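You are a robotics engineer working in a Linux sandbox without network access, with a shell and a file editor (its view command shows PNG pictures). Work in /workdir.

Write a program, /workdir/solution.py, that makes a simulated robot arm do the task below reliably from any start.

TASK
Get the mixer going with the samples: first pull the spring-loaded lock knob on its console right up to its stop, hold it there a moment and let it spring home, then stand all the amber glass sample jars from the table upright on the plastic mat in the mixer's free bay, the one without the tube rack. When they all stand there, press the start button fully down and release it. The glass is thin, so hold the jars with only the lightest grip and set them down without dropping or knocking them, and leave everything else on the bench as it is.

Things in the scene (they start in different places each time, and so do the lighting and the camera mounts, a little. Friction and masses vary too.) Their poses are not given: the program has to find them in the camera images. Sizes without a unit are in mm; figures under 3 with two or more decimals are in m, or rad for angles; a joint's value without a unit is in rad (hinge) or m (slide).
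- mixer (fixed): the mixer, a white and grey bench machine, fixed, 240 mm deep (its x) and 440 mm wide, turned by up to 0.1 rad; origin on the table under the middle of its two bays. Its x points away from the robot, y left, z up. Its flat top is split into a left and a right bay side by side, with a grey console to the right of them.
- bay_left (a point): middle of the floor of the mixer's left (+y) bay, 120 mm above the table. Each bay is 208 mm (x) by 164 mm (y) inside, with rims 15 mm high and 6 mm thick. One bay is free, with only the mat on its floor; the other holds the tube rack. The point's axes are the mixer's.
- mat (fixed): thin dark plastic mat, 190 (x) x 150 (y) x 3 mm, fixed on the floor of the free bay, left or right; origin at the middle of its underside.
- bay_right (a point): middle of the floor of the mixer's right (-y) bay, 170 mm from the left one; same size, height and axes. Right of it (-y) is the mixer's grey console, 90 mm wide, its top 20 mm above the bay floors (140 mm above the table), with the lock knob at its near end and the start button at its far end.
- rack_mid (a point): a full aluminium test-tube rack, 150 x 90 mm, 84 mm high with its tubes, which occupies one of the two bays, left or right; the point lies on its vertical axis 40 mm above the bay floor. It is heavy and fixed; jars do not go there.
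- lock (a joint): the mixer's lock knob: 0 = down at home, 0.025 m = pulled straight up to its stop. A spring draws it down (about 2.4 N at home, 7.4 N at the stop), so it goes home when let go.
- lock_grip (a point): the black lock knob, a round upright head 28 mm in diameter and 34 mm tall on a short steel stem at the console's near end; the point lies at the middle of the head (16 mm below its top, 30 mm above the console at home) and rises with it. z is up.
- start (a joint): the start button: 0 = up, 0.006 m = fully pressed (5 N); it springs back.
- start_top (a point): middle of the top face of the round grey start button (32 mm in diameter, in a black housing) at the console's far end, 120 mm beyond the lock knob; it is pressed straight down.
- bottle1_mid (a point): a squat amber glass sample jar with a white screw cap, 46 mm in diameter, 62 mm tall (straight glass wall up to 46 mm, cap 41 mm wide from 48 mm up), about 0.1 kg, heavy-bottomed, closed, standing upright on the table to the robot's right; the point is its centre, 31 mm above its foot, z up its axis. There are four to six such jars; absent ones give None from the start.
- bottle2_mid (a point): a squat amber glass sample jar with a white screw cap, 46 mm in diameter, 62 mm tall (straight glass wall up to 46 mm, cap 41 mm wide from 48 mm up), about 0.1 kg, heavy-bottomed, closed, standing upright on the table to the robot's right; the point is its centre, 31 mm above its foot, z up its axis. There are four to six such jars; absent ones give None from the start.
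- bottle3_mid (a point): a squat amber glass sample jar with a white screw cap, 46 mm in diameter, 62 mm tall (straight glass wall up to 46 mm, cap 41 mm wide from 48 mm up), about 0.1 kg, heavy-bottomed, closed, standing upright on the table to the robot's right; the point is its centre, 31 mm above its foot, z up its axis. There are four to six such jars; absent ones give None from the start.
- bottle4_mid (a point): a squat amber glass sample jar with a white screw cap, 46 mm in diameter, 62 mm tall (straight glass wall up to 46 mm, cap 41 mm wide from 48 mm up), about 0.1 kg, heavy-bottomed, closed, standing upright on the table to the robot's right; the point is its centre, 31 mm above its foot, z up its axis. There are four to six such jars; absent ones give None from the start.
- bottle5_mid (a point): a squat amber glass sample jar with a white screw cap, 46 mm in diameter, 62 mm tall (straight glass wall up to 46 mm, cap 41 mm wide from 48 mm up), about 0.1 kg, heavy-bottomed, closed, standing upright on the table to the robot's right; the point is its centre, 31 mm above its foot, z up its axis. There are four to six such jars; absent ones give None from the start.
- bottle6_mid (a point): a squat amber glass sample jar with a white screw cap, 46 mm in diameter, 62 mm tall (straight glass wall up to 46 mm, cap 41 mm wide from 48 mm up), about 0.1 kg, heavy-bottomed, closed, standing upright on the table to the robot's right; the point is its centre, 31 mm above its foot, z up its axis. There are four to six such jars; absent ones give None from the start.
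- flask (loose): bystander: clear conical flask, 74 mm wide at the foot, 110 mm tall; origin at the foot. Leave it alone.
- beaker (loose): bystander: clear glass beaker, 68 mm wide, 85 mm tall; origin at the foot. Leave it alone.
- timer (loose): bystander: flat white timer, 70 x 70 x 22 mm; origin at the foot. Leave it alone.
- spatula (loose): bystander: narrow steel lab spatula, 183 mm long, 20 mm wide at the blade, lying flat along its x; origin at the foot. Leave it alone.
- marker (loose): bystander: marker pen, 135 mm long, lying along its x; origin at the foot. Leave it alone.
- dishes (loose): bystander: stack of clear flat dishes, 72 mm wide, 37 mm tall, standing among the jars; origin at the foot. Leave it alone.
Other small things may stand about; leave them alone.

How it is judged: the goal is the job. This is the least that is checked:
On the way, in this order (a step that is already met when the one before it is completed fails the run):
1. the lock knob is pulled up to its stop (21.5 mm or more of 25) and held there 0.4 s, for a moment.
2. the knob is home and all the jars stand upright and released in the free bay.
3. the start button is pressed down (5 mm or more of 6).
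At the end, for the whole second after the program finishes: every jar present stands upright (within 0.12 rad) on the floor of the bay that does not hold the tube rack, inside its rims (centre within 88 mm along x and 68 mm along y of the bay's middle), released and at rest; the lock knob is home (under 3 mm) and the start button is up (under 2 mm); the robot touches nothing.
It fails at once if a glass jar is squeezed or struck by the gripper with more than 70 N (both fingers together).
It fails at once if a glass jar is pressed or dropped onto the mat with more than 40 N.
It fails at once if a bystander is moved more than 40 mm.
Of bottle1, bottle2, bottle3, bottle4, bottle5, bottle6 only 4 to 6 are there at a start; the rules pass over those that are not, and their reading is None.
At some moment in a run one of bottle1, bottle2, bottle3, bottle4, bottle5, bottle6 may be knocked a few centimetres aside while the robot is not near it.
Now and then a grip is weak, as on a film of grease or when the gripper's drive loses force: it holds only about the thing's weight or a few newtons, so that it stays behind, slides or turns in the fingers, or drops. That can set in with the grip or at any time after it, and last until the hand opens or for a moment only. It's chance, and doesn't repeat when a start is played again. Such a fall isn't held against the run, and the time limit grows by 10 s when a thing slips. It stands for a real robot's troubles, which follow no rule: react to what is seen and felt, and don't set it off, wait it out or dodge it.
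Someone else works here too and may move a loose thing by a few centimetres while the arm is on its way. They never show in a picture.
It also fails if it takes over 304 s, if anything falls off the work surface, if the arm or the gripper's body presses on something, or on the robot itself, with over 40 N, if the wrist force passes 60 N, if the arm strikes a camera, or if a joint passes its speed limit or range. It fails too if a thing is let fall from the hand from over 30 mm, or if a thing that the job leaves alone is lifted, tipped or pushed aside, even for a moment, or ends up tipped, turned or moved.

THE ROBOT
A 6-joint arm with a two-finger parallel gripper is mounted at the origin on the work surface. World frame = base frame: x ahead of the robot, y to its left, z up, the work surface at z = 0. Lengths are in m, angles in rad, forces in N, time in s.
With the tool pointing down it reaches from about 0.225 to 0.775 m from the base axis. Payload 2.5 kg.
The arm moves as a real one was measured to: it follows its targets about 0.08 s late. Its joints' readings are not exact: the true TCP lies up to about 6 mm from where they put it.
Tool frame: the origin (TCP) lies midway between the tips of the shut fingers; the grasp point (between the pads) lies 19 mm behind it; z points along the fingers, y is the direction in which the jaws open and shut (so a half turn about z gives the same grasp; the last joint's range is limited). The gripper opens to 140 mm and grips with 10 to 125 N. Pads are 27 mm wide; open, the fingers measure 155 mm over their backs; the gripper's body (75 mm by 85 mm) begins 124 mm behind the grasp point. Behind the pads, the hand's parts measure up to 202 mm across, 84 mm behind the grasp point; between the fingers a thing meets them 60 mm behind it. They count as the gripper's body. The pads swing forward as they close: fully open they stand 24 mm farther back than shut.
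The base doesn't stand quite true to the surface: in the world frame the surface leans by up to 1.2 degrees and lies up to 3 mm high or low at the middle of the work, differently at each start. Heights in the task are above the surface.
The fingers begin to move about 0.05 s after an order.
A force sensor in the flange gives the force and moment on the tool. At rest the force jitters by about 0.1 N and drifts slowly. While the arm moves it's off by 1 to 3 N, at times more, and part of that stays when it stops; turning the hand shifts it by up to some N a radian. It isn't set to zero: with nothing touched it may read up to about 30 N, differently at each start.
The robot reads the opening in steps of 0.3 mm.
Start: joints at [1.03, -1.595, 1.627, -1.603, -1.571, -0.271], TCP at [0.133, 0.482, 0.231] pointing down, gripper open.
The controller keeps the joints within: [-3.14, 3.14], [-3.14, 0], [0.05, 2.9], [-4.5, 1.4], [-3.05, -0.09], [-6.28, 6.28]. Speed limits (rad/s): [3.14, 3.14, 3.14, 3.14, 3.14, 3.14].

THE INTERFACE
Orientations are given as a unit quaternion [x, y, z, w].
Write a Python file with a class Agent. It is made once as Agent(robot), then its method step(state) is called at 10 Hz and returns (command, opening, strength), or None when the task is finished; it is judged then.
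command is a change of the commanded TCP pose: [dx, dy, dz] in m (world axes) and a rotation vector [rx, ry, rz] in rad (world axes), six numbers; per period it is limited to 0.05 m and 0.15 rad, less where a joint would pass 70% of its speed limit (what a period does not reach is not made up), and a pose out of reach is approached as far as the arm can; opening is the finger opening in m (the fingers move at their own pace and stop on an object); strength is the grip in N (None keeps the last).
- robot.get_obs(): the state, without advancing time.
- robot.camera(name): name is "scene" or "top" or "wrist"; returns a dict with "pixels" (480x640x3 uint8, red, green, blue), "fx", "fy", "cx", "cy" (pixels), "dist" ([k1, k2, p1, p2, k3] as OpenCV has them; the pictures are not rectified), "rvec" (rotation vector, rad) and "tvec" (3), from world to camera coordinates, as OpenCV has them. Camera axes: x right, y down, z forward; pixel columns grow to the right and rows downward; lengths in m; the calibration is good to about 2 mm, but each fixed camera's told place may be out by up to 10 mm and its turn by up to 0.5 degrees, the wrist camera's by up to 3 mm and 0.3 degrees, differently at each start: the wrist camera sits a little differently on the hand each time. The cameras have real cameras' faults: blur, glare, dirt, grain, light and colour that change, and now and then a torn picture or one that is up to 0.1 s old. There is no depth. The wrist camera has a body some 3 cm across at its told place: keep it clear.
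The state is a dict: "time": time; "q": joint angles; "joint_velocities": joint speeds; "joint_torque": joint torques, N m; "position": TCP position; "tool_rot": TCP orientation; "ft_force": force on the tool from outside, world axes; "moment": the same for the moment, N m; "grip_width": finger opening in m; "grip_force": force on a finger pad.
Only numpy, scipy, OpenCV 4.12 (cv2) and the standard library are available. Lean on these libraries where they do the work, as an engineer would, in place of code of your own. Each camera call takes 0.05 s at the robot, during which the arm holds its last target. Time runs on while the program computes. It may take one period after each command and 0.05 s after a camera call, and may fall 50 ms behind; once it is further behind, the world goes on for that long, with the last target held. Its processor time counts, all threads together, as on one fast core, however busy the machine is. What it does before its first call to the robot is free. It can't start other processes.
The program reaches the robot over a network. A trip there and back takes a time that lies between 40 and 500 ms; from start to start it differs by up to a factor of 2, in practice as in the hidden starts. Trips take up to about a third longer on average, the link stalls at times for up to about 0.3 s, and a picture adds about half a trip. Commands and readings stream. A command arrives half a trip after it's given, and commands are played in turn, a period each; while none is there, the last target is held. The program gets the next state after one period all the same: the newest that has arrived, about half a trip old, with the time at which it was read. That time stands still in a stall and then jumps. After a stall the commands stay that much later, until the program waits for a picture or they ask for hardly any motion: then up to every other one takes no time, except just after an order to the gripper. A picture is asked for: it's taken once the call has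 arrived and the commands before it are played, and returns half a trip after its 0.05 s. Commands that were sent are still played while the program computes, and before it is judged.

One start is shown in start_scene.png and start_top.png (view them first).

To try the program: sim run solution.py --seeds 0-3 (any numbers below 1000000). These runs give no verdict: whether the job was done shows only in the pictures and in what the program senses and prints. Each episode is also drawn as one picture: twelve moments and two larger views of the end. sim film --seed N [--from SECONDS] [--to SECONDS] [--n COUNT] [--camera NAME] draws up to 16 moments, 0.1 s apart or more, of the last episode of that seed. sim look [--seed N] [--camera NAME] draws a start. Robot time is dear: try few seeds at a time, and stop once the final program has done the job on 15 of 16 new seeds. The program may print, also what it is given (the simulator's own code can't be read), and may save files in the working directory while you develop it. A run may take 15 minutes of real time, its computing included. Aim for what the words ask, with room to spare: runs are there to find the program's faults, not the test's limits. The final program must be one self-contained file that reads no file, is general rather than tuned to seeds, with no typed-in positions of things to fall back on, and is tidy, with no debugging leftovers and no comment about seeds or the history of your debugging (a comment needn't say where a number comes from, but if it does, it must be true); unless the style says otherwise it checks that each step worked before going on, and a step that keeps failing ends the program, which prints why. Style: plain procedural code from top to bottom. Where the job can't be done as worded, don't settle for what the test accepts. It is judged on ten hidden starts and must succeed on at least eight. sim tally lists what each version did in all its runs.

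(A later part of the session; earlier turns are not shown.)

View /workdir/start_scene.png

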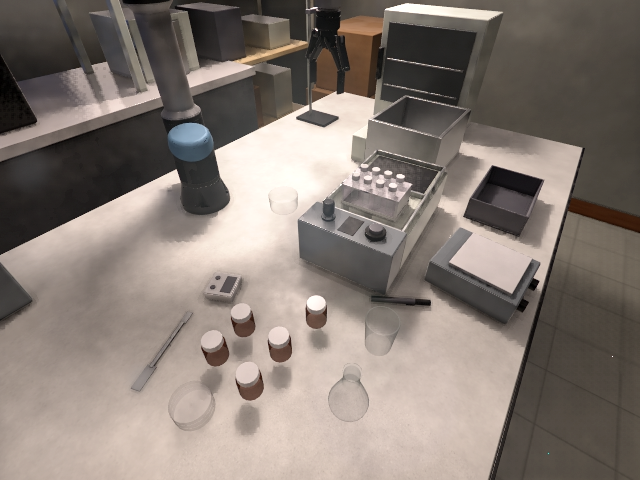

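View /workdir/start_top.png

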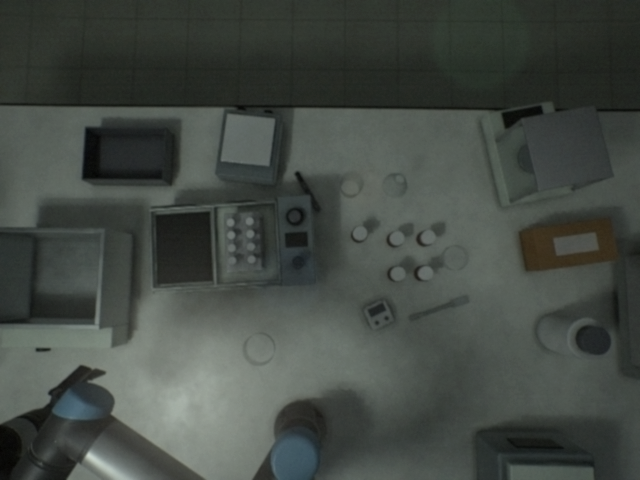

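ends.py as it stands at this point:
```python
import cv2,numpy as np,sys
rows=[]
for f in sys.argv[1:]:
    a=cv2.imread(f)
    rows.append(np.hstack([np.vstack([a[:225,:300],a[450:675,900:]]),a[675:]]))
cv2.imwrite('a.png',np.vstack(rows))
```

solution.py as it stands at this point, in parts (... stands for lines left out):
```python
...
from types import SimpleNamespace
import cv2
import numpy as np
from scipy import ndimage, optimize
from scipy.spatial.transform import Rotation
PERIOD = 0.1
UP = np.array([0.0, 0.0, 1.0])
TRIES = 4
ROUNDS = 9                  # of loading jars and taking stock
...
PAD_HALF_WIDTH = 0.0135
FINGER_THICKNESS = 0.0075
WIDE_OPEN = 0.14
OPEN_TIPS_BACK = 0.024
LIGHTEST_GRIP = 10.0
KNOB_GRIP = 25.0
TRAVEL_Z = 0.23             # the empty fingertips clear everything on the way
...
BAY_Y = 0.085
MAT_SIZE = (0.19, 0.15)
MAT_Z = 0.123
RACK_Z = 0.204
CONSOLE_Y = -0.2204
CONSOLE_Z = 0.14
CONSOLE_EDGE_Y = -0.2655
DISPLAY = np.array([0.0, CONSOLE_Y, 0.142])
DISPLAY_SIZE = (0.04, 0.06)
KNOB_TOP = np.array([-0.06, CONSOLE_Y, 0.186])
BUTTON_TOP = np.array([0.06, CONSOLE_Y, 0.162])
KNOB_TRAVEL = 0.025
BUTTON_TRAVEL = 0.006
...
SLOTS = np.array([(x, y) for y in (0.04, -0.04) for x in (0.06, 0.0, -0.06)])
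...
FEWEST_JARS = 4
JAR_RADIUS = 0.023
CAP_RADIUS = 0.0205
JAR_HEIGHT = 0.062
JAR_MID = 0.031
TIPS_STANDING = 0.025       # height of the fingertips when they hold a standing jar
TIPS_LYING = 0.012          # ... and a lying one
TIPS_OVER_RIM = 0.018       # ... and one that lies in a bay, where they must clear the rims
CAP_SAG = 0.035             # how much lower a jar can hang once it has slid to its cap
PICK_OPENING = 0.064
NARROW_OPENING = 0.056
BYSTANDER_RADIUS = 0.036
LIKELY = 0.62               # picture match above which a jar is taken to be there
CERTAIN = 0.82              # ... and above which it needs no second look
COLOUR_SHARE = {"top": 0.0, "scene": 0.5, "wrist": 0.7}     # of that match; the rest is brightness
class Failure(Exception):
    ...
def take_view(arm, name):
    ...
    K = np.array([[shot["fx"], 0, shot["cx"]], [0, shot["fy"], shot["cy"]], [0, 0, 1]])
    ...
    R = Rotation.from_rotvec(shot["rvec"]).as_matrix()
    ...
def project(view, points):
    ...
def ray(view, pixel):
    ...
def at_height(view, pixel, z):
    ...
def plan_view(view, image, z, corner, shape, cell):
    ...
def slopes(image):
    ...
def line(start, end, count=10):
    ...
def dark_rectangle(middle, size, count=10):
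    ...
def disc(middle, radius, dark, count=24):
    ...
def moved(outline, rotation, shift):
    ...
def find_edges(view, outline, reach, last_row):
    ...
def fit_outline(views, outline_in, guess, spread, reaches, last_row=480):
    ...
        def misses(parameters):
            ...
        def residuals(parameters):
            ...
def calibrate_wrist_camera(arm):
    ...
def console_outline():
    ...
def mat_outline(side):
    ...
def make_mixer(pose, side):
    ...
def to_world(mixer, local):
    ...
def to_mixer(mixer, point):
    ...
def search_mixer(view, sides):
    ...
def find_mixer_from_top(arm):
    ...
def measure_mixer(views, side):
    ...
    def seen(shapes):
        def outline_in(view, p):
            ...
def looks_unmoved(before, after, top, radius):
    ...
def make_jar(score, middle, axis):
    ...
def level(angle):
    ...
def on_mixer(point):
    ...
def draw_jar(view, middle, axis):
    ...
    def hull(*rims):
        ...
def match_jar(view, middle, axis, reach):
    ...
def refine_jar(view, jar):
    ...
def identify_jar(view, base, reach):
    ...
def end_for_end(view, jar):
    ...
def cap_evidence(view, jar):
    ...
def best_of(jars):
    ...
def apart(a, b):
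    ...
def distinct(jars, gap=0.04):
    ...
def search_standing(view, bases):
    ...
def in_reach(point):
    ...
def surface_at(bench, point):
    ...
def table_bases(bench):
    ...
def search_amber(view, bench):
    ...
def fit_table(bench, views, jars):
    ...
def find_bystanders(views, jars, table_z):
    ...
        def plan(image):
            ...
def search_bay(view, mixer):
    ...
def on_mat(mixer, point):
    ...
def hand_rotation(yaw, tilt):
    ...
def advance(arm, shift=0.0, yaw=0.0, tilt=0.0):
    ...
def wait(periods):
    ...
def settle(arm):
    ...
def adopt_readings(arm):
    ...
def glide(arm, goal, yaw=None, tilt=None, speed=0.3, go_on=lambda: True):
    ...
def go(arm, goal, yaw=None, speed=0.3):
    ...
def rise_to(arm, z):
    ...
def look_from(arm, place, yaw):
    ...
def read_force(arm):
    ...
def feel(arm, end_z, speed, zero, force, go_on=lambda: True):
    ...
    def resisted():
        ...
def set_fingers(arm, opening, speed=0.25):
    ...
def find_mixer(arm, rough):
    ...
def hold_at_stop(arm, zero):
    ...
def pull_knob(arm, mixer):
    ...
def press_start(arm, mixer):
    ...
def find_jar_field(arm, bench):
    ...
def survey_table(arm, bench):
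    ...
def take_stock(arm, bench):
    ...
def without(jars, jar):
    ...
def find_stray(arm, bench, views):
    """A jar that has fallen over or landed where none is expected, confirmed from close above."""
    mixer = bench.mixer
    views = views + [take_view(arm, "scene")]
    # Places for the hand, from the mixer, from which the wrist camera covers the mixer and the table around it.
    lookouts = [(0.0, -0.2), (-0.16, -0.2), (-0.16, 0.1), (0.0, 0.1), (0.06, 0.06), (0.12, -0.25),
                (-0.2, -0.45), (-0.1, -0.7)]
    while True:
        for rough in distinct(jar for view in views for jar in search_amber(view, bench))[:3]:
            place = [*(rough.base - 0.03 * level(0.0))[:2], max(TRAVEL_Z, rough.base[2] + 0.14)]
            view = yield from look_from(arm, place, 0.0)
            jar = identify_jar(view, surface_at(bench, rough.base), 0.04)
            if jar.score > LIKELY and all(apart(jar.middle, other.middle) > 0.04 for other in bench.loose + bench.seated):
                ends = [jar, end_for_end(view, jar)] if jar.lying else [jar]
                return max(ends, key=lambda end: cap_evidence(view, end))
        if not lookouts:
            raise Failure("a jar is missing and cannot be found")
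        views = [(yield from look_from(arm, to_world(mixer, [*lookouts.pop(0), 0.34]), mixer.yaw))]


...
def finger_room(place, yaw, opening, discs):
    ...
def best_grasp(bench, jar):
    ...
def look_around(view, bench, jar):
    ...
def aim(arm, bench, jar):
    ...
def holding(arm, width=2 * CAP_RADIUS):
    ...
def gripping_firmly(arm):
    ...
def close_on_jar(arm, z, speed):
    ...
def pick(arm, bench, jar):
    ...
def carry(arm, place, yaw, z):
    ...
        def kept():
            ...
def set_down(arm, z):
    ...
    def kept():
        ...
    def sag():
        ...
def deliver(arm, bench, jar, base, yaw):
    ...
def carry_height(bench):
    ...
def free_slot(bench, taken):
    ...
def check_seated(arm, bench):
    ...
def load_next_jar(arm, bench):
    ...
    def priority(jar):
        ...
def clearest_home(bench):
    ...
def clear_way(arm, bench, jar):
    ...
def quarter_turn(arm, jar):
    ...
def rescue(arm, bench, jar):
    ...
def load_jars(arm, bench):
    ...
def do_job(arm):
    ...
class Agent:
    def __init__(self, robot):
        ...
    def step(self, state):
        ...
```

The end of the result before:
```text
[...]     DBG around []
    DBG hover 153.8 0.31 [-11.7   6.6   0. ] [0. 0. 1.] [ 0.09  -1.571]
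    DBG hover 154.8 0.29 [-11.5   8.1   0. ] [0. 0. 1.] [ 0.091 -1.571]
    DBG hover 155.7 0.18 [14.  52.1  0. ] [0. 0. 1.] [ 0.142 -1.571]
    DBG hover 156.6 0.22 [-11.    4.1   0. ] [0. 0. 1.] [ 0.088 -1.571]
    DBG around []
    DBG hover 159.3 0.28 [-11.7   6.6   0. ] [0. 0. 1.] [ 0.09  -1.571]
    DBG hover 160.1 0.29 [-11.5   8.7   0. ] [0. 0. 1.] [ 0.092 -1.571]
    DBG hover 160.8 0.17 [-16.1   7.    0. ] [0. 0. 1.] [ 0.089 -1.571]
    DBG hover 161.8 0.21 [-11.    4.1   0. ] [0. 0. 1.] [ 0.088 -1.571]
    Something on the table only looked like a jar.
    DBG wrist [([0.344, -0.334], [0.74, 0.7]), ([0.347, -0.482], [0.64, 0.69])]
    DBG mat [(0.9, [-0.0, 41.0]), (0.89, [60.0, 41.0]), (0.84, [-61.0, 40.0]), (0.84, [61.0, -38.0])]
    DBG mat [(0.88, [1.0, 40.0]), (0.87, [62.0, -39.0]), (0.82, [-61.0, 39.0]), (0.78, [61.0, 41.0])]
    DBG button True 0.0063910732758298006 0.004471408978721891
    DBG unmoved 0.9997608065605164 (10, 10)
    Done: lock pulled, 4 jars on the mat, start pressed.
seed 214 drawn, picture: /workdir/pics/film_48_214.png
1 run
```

```bash
cd /workdir && sed -n 785p solution.py && python3 - <<'E'
s=open('dbg.py').read()
a='''            if jar.score > LIKELY and all(apart(jar.middle, other.middle) > 0.04 for other in bench.loose + bench.seated):
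'''
assert a in s
s=s.replace(a,'''            known = bench.loose + bench.seated
            if jar.score > LIKELY and all(apart(jar.middle, other.middle) > 0.04 for other in known):
''')
open('dbg.py','w').write(s)
E
grep -v '"DBG' dbg.py > solution.py; python3 -m pyflakes solution.py; awk 'length>120{print FILENAME":"FNR}' solution.py; grep -n -i 'seed\|dbg\|debug\|open(' solution.py; sim run solution.py --seeds 300-303 | tee o.txt; sim tally | tail -1; python3 ends.py $(grep -o '/workdir/pics/[a-z_0-9]*.png' o.txt)
```

View /workdir/a.png

```text
            if jar.score > LIKELY and all(apart(jar.middle, other.middle) > 0.04 for other in bench.loose + bench.seated):
seed 300: ran (174.16 s, 4.51 s of it while the program computed)
  peaks (forces smoothed over 0.04 s; joint_speed as a share of its limit): {'wrist_N': 18.13, 'joint_speed': 0.39}; upsets: ['bottle1 was moved 15 mm at 25.1 s']
  printed:
    A jar slipped out of the fingers.
    Done: lock pulled, 6 jars on the mat, start pressed.
seed 301: ran (133.77 s, 2.36 s of it while the program computed)
  peaks (forces smoothed over 0.04 s; joint_speed as a share of its limit): {'wrist_N': 21.07, 'joint_speed': 0.4}; upsets: ['bottle1 was moved 23 mm at 21.6 s']
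  printed:
    Done: lock pulled, 5 jars on the mat, start pressed.
seed 302: ran (144.57 s, 2.54 s of it while the program computed)
  peaks (forces smoothed over 0.04 s; joint_speed as a share of its limit): {'wrist_N': 19.42, 'joint_speed': 0.4}; upsets: ['bottle1 was moved 35 mm at 7.7 s']
  printed:
    Done: lock pulled, 5 jars on the mat, start pressed.
seed 303: ran (179.16 s, 3.73 s of it while the program computed)
  peaks (forces smoothed over 0.04 s; joint_speed as a share of its limit): {'wrist_N': 19.65, 'joint_speed': 0.39}; upsets: ['bottle5 knocked at 59.1 s']
  printed:
    Done: lock pulled, 6 jars on the mat, start pressed.
seed 300 drawn, picture: /workdir/pics/film_52_300.png
seed 301 drawn, picture: /workdir/pics/film_52_301.png
seed 302 drawn, picture: /workdir/pics/film_52_302.png
seed 303 drawn, picture: /workdir/pics/film_52_303.png
4 run
version 18, solution.py as it stands: 4 runs, on seeds 300-303; peak wrist force 21 N, highest fall 0 mm, largest shift of a thing to be left alone 0 mm
```

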